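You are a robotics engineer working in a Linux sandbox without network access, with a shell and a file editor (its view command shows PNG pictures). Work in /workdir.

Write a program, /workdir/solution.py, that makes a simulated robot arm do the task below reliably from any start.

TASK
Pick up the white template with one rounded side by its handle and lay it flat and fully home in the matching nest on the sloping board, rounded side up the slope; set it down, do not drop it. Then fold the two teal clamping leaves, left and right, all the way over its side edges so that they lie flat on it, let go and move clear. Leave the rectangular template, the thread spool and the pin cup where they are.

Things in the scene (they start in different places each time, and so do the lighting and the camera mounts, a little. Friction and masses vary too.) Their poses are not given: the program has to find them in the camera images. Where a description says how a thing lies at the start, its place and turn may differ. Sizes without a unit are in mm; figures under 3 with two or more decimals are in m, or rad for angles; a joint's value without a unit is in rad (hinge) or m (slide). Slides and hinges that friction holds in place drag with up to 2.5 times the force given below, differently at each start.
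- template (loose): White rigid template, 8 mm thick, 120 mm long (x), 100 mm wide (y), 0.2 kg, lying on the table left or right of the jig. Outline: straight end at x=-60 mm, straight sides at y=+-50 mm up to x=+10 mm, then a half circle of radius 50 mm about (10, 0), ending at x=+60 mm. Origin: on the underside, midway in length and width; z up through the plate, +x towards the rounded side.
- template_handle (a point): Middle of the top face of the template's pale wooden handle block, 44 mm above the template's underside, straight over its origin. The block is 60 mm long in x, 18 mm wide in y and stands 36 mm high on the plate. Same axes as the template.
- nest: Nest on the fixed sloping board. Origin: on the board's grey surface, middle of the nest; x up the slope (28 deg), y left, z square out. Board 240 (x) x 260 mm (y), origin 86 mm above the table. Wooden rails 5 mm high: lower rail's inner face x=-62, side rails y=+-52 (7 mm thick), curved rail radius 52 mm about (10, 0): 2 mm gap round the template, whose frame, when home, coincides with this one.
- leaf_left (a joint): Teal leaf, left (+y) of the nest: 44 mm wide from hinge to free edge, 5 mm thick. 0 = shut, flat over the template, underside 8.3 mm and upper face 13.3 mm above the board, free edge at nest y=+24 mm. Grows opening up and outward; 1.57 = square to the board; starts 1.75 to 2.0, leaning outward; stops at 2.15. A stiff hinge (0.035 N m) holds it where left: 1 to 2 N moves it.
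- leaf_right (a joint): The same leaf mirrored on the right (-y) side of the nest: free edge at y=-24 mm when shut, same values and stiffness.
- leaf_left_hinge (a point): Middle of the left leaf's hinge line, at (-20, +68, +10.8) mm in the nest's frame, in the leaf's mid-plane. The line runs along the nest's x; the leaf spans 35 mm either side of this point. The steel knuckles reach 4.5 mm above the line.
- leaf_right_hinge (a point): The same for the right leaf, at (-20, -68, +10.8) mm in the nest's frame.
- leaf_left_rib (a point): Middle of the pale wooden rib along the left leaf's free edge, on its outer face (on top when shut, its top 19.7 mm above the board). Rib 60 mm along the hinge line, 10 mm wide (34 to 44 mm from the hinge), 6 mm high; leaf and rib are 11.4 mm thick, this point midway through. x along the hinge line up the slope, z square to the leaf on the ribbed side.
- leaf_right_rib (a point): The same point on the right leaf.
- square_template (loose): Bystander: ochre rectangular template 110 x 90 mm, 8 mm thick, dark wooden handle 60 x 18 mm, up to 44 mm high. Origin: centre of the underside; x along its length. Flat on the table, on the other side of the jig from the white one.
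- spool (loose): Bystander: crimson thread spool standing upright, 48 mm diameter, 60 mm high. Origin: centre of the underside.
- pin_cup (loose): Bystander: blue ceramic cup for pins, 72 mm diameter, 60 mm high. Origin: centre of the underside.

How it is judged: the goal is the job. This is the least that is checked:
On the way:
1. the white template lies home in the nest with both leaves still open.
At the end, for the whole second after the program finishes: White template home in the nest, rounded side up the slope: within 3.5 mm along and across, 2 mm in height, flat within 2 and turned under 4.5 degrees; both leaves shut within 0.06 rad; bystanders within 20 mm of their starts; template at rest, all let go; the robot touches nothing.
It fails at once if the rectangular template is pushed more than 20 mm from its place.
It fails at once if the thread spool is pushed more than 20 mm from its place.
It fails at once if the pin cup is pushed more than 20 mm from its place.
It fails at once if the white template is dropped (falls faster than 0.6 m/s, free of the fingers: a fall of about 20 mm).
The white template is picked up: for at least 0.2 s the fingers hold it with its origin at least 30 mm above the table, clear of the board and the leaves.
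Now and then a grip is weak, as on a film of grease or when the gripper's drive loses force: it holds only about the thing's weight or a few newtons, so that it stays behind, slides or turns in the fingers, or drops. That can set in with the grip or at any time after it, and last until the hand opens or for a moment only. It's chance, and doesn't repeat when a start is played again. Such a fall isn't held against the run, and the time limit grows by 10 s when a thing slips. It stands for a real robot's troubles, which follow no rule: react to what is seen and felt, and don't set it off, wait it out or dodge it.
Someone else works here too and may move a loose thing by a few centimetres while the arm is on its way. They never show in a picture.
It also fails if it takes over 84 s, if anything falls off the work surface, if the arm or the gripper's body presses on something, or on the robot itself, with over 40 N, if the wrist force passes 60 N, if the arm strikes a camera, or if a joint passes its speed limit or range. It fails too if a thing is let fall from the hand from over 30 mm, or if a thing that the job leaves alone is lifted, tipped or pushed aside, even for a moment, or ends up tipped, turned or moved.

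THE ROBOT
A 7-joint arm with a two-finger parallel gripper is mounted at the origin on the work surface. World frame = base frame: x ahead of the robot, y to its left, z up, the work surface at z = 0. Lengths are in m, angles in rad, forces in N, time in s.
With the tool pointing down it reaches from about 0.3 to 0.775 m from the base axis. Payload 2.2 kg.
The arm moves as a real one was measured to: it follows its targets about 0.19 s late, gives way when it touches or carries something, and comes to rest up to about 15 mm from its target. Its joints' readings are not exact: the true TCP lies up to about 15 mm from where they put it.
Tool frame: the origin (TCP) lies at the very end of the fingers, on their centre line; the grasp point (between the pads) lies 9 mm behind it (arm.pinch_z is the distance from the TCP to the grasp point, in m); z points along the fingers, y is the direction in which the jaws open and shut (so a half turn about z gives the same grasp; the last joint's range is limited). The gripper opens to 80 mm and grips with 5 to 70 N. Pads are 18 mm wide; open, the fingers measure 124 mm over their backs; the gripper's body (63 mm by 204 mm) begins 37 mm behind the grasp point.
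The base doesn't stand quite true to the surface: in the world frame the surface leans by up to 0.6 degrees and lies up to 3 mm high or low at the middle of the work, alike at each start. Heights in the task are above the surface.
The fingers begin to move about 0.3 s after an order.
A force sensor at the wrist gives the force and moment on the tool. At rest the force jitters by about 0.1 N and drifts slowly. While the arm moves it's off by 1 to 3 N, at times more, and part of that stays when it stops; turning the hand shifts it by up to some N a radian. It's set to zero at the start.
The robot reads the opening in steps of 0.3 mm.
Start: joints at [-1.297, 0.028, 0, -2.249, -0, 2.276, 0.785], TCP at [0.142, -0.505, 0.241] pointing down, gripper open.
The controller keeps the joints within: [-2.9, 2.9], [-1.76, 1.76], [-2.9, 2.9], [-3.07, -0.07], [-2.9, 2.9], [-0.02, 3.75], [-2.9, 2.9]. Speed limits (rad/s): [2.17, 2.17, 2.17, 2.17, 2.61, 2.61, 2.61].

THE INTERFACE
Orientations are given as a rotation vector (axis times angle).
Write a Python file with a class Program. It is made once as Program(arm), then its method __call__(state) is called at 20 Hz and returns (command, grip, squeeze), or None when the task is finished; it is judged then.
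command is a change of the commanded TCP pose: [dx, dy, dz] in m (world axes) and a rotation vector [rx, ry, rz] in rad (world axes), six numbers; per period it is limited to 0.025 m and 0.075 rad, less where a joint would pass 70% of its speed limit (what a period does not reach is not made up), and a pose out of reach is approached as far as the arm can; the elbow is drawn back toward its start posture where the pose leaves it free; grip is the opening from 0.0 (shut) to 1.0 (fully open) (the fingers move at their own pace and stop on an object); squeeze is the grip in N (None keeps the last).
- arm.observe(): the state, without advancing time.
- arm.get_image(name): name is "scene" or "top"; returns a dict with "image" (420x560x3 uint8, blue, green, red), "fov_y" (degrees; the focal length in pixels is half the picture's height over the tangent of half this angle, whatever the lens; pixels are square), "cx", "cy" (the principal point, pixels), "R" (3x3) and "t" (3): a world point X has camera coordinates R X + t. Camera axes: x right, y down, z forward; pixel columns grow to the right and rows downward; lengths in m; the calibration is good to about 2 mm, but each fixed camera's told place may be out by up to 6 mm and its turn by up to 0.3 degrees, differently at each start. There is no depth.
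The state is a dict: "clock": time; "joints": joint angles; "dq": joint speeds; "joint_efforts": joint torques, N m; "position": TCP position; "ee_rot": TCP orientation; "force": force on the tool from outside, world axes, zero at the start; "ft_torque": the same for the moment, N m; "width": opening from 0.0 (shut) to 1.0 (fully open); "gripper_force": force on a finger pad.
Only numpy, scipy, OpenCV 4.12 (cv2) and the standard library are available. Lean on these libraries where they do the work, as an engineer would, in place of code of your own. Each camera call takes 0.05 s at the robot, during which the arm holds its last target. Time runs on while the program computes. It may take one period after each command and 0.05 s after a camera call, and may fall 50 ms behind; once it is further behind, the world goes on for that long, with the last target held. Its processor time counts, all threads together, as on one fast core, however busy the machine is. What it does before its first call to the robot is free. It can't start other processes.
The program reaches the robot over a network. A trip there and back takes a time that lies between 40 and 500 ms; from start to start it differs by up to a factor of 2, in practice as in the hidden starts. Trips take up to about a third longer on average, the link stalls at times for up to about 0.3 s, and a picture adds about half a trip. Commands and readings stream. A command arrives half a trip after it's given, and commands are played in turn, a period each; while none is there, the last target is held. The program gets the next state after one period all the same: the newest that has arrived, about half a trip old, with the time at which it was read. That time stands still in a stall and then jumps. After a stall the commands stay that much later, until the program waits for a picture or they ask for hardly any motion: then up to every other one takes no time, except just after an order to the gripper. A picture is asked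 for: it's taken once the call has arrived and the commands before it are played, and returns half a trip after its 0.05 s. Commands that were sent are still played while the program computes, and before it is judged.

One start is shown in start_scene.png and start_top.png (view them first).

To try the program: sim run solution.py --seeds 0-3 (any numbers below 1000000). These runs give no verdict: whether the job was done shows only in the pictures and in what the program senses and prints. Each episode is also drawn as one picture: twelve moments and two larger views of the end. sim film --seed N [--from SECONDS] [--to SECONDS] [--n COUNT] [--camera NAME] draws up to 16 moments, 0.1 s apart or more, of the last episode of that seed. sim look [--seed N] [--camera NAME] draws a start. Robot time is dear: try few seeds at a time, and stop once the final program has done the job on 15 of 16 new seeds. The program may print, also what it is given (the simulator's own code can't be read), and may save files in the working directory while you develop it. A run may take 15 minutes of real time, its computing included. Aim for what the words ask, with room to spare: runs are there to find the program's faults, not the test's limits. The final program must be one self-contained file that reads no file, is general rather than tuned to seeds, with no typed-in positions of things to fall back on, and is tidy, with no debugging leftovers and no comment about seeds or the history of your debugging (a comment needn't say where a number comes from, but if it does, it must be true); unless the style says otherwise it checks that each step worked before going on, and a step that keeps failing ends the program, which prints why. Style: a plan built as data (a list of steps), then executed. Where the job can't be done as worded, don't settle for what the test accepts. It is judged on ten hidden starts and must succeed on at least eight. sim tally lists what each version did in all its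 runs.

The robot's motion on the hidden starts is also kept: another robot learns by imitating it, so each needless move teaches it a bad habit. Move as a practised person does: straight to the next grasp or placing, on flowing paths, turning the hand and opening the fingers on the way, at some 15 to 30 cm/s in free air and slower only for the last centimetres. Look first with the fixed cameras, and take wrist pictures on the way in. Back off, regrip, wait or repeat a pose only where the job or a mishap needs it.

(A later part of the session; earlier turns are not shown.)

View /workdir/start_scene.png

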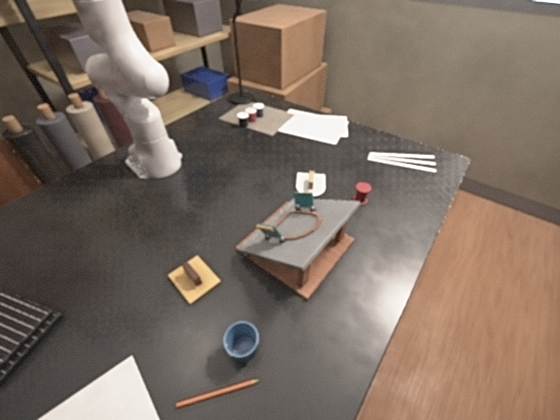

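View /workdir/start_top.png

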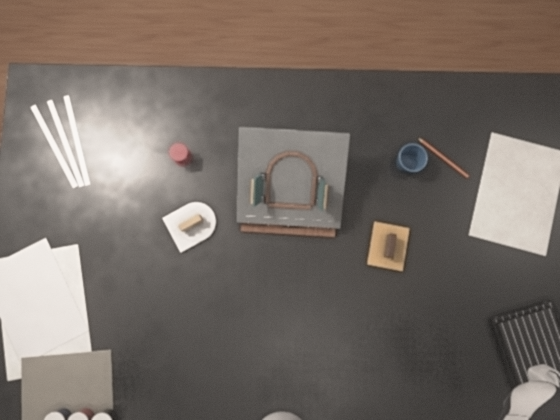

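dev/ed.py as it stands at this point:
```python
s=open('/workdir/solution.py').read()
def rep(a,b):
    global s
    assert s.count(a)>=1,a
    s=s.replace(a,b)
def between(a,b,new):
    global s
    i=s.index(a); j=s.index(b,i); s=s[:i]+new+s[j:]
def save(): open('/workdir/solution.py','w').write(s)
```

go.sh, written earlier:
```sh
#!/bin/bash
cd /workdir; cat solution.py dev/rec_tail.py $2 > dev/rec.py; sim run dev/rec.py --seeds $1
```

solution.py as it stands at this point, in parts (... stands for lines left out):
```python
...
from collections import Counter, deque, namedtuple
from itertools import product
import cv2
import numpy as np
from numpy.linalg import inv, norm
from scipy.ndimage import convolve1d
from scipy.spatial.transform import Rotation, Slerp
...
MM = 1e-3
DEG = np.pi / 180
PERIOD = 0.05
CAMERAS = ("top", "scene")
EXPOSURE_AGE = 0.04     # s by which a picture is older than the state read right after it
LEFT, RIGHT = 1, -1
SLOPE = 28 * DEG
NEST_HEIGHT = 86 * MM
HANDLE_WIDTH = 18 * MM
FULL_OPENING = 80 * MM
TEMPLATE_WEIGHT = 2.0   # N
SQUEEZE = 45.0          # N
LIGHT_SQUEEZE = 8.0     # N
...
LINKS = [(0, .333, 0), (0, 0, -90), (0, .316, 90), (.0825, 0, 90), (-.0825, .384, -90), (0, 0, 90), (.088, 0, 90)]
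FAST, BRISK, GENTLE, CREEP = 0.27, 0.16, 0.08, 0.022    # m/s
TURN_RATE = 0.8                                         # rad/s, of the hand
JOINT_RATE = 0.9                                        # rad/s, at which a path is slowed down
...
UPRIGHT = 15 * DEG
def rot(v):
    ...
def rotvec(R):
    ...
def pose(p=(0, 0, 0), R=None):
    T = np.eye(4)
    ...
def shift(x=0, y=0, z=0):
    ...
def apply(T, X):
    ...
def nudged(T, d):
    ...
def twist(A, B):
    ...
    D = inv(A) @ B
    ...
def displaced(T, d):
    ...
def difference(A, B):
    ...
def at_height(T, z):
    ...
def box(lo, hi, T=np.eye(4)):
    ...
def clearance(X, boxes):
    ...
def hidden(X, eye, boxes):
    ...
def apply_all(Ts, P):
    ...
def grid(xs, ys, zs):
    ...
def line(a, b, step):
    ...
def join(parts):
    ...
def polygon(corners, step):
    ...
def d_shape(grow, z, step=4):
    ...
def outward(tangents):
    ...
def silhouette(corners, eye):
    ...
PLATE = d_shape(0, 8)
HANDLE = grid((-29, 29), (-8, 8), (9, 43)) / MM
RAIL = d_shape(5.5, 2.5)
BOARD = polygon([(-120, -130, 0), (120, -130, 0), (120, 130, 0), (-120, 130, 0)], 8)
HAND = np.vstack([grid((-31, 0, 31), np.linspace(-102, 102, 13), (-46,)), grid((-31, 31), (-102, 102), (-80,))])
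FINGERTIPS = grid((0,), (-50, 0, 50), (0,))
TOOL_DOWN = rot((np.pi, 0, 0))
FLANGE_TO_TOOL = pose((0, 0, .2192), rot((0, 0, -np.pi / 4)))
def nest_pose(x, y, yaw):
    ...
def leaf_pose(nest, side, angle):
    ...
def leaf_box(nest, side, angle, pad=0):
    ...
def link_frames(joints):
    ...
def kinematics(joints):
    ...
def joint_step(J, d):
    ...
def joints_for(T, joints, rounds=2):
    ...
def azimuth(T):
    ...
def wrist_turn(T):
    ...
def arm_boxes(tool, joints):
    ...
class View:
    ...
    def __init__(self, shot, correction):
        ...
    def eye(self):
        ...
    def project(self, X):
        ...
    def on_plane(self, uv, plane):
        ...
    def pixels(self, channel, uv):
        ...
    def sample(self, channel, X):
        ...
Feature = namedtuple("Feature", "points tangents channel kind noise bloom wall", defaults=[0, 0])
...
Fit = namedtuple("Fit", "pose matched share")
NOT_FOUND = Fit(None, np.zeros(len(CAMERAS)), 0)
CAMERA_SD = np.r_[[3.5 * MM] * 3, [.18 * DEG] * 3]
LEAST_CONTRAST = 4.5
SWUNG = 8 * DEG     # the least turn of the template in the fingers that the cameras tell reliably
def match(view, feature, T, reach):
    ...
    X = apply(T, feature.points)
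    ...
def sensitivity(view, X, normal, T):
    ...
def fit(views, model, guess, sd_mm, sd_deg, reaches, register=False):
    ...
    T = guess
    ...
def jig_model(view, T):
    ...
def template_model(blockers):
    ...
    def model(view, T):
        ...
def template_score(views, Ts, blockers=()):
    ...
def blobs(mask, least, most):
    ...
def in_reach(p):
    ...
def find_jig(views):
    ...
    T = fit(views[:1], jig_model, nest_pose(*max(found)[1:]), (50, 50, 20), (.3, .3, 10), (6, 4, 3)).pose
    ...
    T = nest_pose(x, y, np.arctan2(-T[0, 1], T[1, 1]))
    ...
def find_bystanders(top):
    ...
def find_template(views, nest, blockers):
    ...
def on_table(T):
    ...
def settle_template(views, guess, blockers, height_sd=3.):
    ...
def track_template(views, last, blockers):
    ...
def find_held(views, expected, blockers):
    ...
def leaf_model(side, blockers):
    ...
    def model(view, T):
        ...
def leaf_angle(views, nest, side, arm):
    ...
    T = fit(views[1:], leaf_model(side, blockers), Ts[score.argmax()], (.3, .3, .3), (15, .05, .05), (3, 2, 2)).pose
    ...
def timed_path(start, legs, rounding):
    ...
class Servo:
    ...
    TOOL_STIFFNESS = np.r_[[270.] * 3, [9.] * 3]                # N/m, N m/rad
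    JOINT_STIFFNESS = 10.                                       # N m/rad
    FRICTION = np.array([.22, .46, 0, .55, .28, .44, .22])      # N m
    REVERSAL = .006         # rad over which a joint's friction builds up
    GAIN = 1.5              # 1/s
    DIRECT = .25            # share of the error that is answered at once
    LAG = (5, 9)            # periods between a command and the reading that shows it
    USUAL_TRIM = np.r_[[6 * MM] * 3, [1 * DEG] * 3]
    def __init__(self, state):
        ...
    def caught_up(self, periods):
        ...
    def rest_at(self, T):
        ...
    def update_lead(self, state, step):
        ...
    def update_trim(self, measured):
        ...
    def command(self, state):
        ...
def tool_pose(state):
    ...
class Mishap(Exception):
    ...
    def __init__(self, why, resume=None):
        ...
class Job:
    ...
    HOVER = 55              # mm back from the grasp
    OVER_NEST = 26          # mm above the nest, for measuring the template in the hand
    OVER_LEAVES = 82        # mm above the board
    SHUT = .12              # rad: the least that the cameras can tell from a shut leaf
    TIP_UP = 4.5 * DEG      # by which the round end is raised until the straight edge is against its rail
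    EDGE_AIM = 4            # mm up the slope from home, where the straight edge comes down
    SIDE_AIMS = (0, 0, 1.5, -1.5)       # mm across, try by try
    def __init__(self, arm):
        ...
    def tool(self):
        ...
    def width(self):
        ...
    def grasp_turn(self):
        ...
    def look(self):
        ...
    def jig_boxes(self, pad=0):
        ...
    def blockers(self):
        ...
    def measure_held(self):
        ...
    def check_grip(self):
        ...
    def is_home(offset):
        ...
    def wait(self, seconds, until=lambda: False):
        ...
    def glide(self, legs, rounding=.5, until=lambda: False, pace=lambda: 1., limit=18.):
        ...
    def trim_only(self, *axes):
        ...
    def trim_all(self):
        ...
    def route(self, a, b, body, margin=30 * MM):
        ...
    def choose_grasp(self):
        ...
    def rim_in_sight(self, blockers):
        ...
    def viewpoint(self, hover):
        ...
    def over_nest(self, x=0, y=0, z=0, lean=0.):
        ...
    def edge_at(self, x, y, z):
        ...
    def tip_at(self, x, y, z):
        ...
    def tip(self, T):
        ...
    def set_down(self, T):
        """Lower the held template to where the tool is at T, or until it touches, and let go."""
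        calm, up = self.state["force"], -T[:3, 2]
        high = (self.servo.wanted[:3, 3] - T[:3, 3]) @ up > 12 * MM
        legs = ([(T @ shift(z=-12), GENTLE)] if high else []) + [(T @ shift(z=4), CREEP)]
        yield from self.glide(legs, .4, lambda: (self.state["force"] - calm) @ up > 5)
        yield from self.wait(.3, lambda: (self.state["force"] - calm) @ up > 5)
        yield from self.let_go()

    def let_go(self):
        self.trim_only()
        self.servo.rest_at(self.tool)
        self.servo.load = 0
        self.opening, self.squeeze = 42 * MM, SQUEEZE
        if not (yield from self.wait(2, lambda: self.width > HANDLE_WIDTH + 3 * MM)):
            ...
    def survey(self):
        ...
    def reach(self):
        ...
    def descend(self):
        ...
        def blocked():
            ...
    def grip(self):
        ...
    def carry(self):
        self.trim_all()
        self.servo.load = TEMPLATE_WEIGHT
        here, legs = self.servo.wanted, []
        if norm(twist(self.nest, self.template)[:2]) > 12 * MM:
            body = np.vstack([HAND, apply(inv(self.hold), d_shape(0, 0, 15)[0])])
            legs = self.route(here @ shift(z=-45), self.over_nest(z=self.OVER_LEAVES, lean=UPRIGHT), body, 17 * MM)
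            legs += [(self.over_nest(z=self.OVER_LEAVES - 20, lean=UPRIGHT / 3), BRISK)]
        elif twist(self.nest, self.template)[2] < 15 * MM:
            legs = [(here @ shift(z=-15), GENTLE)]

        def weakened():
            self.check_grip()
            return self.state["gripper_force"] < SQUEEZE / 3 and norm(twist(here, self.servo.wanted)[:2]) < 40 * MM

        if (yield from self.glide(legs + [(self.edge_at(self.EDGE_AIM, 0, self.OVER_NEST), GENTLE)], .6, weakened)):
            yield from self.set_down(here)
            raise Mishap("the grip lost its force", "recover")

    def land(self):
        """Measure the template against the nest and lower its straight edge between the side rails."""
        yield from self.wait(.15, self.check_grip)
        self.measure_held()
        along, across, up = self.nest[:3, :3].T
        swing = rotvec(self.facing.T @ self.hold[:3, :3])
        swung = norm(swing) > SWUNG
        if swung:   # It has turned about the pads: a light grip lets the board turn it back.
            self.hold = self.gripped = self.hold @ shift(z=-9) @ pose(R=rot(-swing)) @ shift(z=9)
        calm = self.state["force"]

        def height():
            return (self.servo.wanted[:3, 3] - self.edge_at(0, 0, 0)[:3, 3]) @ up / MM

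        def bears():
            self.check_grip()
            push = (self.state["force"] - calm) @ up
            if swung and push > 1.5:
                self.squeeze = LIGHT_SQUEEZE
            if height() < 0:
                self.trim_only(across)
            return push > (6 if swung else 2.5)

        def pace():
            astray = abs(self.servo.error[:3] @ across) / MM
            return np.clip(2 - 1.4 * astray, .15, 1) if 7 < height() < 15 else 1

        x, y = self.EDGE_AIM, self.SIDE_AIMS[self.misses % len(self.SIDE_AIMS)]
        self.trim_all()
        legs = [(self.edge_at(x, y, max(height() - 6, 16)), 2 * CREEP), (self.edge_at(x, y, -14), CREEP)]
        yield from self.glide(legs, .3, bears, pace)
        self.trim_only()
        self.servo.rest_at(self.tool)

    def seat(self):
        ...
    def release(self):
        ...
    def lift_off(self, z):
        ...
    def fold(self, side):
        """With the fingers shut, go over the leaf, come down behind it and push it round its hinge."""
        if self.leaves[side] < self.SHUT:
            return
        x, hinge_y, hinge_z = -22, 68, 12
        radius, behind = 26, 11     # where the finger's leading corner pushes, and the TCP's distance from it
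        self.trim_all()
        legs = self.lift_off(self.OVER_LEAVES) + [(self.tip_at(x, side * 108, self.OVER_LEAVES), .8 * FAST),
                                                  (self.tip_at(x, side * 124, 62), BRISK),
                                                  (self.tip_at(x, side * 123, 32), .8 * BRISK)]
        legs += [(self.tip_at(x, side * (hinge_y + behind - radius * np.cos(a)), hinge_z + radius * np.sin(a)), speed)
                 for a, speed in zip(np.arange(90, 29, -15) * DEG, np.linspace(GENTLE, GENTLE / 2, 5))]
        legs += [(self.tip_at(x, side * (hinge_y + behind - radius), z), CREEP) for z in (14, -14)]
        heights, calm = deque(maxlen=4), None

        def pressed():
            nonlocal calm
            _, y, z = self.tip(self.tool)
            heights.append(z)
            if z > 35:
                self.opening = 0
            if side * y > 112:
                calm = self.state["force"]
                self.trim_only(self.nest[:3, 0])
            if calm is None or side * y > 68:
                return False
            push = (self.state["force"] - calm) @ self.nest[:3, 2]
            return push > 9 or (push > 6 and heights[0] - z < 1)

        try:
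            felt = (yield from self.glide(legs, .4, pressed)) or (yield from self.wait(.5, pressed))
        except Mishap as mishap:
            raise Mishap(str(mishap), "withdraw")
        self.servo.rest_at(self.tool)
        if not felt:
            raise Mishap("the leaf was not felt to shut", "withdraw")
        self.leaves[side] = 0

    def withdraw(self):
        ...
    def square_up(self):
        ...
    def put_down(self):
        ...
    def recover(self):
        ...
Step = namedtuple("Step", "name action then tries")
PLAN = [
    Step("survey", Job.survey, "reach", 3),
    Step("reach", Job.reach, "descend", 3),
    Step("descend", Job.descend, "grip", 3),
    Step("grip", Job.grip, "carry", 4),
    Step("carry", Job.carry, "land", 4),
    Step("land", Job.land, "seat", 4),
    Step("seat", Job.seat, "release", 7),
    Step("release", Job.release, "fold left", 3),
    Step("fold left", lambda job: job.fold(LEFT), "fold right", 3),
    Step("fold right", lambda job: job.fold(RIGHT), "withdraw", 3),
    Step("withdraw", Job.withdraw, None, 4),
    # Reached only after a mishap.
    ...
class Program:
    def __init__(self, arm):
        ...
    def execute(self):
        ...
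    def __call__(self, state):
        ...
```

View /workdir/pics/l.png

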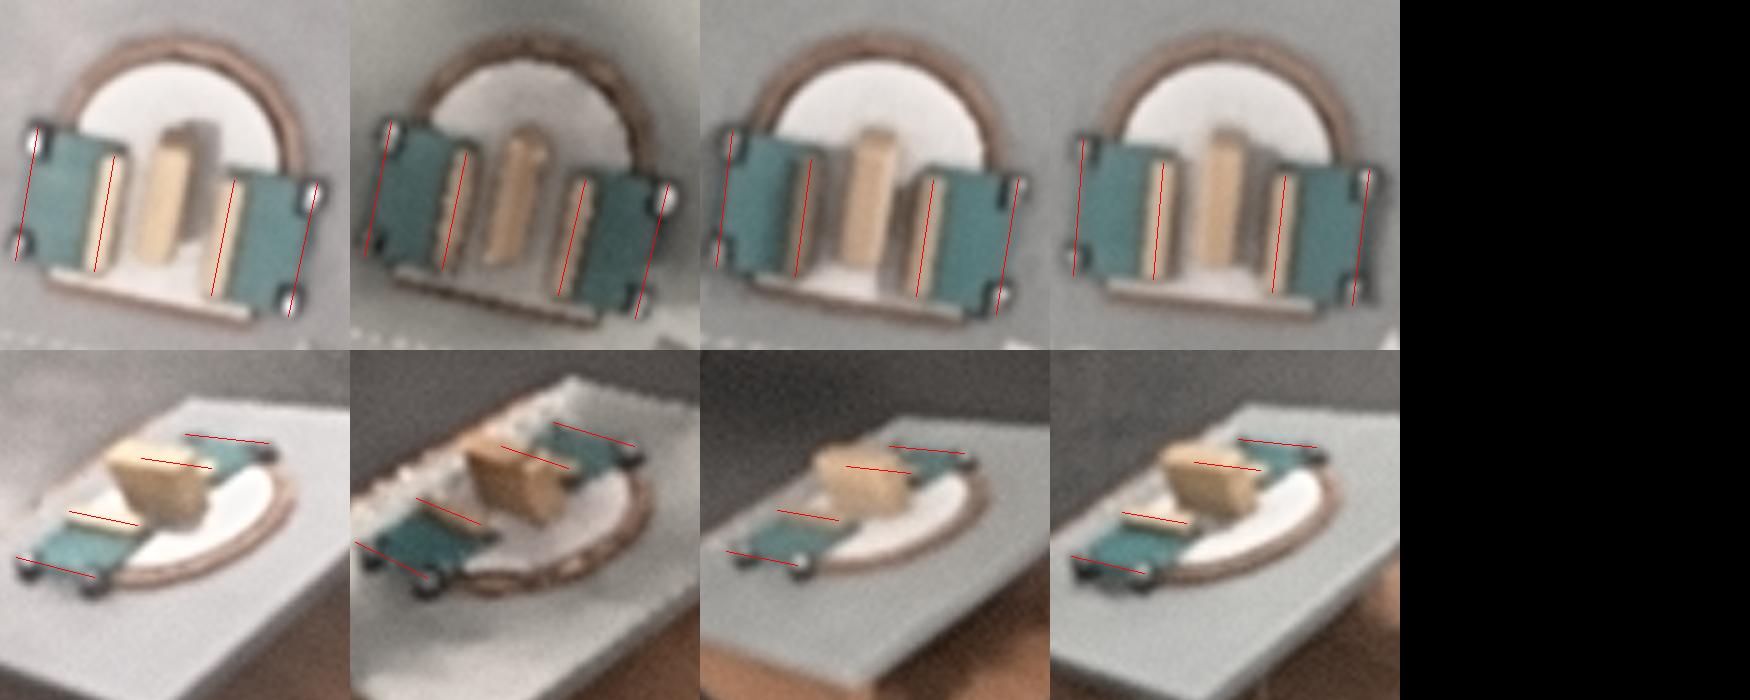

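```bash
cd /workdir/dev && cat > e1.py <<'EOF'
from ed import *
rep('''                                                  (self.tip_at(x, side * 124, 62), BRISK),
                                                  (self.tip_at(x, side * 123, 32), .8 * BRISK)]
''','''                                                  (self.tip_at(x, side * 127, 60), BRISK),
                                                  (self.tip_at(x, side * 129, 21), .8 * BRISK)]
        # The finger rises with the rib as it rights the leaf; dragged along it, it would jam.
        legs += [(self.tip_at(x, side * 94, 37), GENTLE)]
''')
rep('''        calm, up = self.state["force"], -T[:3, 2]
        high = (self.servo.wanted[:3, 3] - T[:3, 3]) @ up > 12 * MM
        legs = ([(T @ shift(z=-12), GENTLE)] if high else []) + [(T @ shift(z=4), CREEP)]
        yield from self.glide(legs, .4, lambda: (self.state["force"] - calm) @ up > 5)
        yield from self.wait(.3, lambda: (self.state["force"] - calm) @ up > 5)
        yield from self.let_go()
''','''        calm, up = self.state["force"], -T[:3, 2]

        def height(tool):
            return (tool[:3, 3] - T[:3, 3]) @ up / MM

        def bears():
            return (self.state["force"] - calm) @ up > 5

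        legs = [(T @ shift(z=-12), GENTLE)] * int(height(self.servo.wanted) > 12) + [(T @ shift(z=4), CREEP)]
        yield from self.glide(legs, .4, bears)
        yield from self.wait(1.2, lambda: bears() or height(self.tool) < 1)
        yield from self.let_go()
''')
rep('''            yield from self.set_down(here)
            raise Mishap("the grip lost its force", "recover")
''','''            yield from self.set_down(here)
            sagged = (self.tool[:3, 3] - here[:3, 3]) @ here[:3, 2] < -5 * MM
            raise Mishap("the grip lost its force", "recover" if sagged else "grip")
''')
rep("along, across, up = self.nest[:3, :3].T","_, across, up = self.nest[:3, :3].T")
save()
EOF
python e1.py
cat > drop.py <<'EOF'

_DROP={}
def _inject(s,r):
    j=s.job; k=s.__dict__.setdefault('inj',{'n':0})
    seedkey=int(abs(s.shots[0]['shot']['t'][0])*1e9)%10000
    mode=_DROP.get(seedkey)
    if s.step()=='carry' and k['n']==0 and mode:
        p=j.servo.wanted; d=twist(j.nest,p@inv(j.hold))[:3]/MM
        if mode=='low' and p[2,3]>.035: k['n']=1
        if mode=='high' and p[2,3]>.13: k['n']=1
        if mode=='board' and abs(d[1])<150: k['n']=1
        if mode=='nest' and abs(d[1])<10 and d[2]<45: k['n']=1
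        if k['n']: print('inject',mode,j.state['clock'])
    if 0<k['n']<7:
        k['n']+=1; return r[0],.36,r[2]
    return r
Program.inject=_inject
_DROP.update({3632:'low',4862:'high',9520:'board',7098:'nest'})
EOF
cd ..; dev/go.sh 10-13 dev/drop.py
```

```text
seed 10: ran (33.87 s)
  peaks (forces smoothed over 0.04 s; joint_speed as a share of its limit): {'wrist_N': 16.15, 'joint_speed': 0.36}
  printed:
       0.0 None/find_jig [ 0.  0.  0. -0. -0. -0.] n=[151.  99.] 0.99
       0.0 None/settle_template [469.  307.8   3.5   0.5  -0.2  36.4] n=[138.  98.] 0.91
       4.6 reach/settle_template [468.7 306.1   3.5   0.5  -0.   36.5] n=[ 0. 97.] 0.90
    inject low 7.775
    10.6 s, carry: the grip lost its force
       11.4 recover/settle_template [485.3 296.4   3.4   0.7   0.3  36.6] n=[12. 99.] 0.87
       12.7 reach/settle_template [485.5 295.9   3.3   0.8   0.5  35.9] n=[ 0. 97.] 0.89
       18.5 land/find_held [ 0.3  0.4 31.2  0.  -4.  -0.6] n=[54. 79.] 0.93
       21.7 seat/find_held [-2.3 -0.3 -0.  -0.2 -0.3  0. ] n=[51. 67.] 0.96
       22.5 release/release [-3.   1.2 -0.2 -0.  -0.5  0.1] n=[46. 68.] 0.96
    Done: the template is home and both leaves are shut.
       32.0 withdraw/leaf_angle [-20.  -68.   10.8  -3.4   0.   -0. ] n=[19.] 0.86
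       32.0 withdraw/withdraw [-2.3  1.5  0.7  0.2  0.2 -0. ] n=[74. 49.] 0.80
    id 3632 leaves {1: 0.03, -1: -0.06} grasp [ 0.  0. 23.] hold [ 2.1 -0.7 23.4]
        reach 0.4-12.6 Fmax 2 dq 0.60 ;    descend 4.6-14.6 Fmax 1 dq 0.25 ;    grip 6.8-15.2 Fmax 2 dq 0.09 ;    carry 7.5-18.3 Fmax 10 dq 0.94 ;    land 18.4-20.2 Fmax 3 dq 0.26 ;    seat 20.3-21.6 Fmax 5 dq 0.35 ;    fold left 22.5-26.5 Fmax 10 dq 0.95 tip [-20.9  57.   15.7];    fold right 26.6-30.7 Fmax 11 dq 0.44 tip [-20.6 -59.   16.3];
seed 11: ran (34.53 s, 0.05 s of it while the program computed)
  peaks (forces smoothed over 0.04 s; joint_speed as a share of its limit): {'wrist_N': 12.15, 'joint_speed': 0.43}
  printed:
       0.0 None/find_jig [-0.  0.  0.  0. -0. -0.] n=[151. 104.] 1.00
       0.0 None/settle_template [ 470.4 -323.     2.9    0.    -0.5  -33.2] n=[114.  90.] 0.76
       2.8 reach/settle_template [ 472.5 -322.2    3.2   -0.2   -0.4  -32.4] n=[ 0. 97.] 0.94
    inject high 6.3833
    7.5 s, carry: the template slipped out of the fingers
       9.4 recover/settle_template [ 482.4 -302.2    3.2   -0.    -0.3  -36.4] n=[125.  91.] 0.80
       12.1 reach/settle_template [ 484.3 -301.2    3.4   -0.2   -0.3  -36.1] n=[ 0. 92.] 0.90
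       18.1 land/find_held [ 0.6 -3.7 33.4 -0.2 -3.9 -0.5] n=[52. 70.] 0.83
       22.3 seat/find_held [-2.2  0.1  0.5 -0.1 -0.6  0.1] n=[45. 73.] 0.97
       23.1 release/release [-2.4  0.7  0.4 -0.7 -0.4  0.1] n=[40. 67.] 0.96
    Done: the template is home and both leaves are shut.
       32.8 withdraw/leaf_angle [-20.1 -68.1  10.8  -1.6  -0.    0. ] n=[20.] 0.91
       32.8 withdraw/withdraw [-2.4  0.5 -0.2 -0.3 -0.1 -0. ] n=[63. 57.] 0.78
    id 4862 leaves {1: -0.0, -1: -0.03} grasp [ 0.  0. 23.] hold [ 3.6  5.4 19. ]
        reach 0.4-12.1 Fmax 2 dq 0.91 ;    descend 2.8-14.0 Fmax 1 dq 0.19 ;    grip 4.7-14.6 Fmax 1 dq 0.06 ;    carry 5.4-17.9 Fmax 3 dq 0.94 ;    land 17.9-20.8 Fmax 2 dq 0.55 ;    seat 20.8-22.2 Fmax 4 dq 0.35 ;    fold left 23.1-27.3 Fmax 5 dq 0.96 tip [-20.7  54.6  12.9];    fold right 27.3-31.4 Fmax 13 dq 0.45 tip [-20.8 -58.7  13.4];
seed 12: ran (16.99 s, 0.05 s of it while the program computed)
  peaks (forces smoothed over 0.04 s; joint_speed as a share of its limit): {'wrist_N': 3.46, 'joint_speed': 0.47}
  printed:
       0.0 None/find_jig [ 0.  0.  0.  0.  0. -0.] n=[151.  89.] 0.95
       0.0 None/settle_template [553.6 366.7   1.3  -0.    0.2 -39.8] n=[138. 117.] 0.96
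       4.9 reach/settle_template [552.7 365.5   1.3   0.1   0.2 -39.6] n=[  0. 117.] 0.91
    inject board 9.2583
    10.2 s, carry: the template slipped out of the fingers
    15.7 s, recover: the template cannot be found lying handle up
    Giving up at 'recover': the template cannot be found lying handle up
    id 9520 leaves {1: 1.87, -1: 1.87} grasp [ 0.  0. 24.] hold [ 0.1  0.  21.5]
        reach 0.4-4.9 Fmax 2 dq 0.80 ;    descend 4.9-6.9 Fmax 1 dq 0.29 ;    grip 7.0-7.5 Fmax 1 dq 0.07 ;    carry 7.5-10.1 Fmax 4 dq 0.85 ;
seed 13: ran (58.67 s, 0.06 s of it while the program computed)
  peaks (forces smoothed over 0.04 s; joint_speed as a share of its limit): {'wrist_N': 14.37, 'joint_speed': 0.7}; upsets: ['template was moved 32 mm at 3.7 s']
  printed:
       0.0 None/find_jig [ 0. -0.  0. -0. -0. -0.] n=[151. 101.] 1.00
       0.0 None/settle_template [477.6 347.    2.5   0.2   0.  -36.7] n=[138. 109.] 0.93
       4.9 reach/settle_template [459.3 322.    2.3   0.2  -0.3 -36.1] n=[  0. 106.] 0.88
    9.8 s, carry: the grip lost its force
    inject nest 13.4917
    14.9 s, land: the template slipped out of the fingers
       21.4 recover/settle_template [354.9  17.    2.8   0.3  -0.2 -14.6] n=[127. 119.] 0.92
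       25.2 reach/settle_template [355.4  17.6   2.3   0.3  -0.2 -14.7] n=[ 13. 106.] 0.89
    28.9 s, carry: the template slipped out of the fingers
       33.9 recover/settle_template [362.2  19.8   2.8   0.3  -0.2 -15.9] n=[120. 118.] 0.90
       37.4 reach/settle_template [362.7  20.4   2.4   0.3  -0.3 -16.4] n=[ 13. 100.] 0.86
       42.7 land/find_held [ 6.2  0.9 25.6 -0.3 -5.2 -0.2] n=[58. 76.] 0.96
       46.5 seat/find_held [-1.2  0.2  0.5 -0.2 -0.7  0. ] n=[52. 63.] 0.92
       47.5 release/release [-1.8  0.5  1.2  0.3  0.3 -0. ] n=[47. 58.] 0.90
    Done: the template is home and both leaves are shut.
       56.7 withdraw/leaf_angle [-20.  -68.   10.8  -2.1   0.   -0. ] n=[20.] 0.91
       56.7 withdraw/withdraw [-2.   0.5  0.3  0.1  0.1 -0. ] n=[72. 51.] 0.79
    id 7098 leaves {1: 0.03, -1: -0.04} grasp [ 0.  0. 23.] hold [ 2.1 -1.2 20.5]
        reach 0.5-37.4 Fmax 3 dq 0.73 ;    descend 4.9-39.4 Fmax 1 dq 0.46 ;    grip 7.0-40.0 Fmax 1 dq 0.07 ;    carry 7.6-42.5 Fmax 5 dq 1.18 ;    land 14.1-45.1 Fmax 3 dq 0.72 ;    seat 45.1-46.5 Fmax 8 dq 0.36 ;    fold left 47.5-51.5 Fmax 5 dq 0.98 tip [-19.4  61.9  16. ];    fold right 51.6-55.4 Fmax 15 dq 0.46 tip [-17.1 -65.9  16.4];
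seed 10 drawn, picture: /workdir/pics/film_43_10.png
seed 11 drawn, picture: /workdir/pics/film_43_11.png
seed 12 drawn, picture: /workdir/pics/film_43_12.png
seed 13 drawn, picture: /workdir/pics/film_43_13.png
4 run
```

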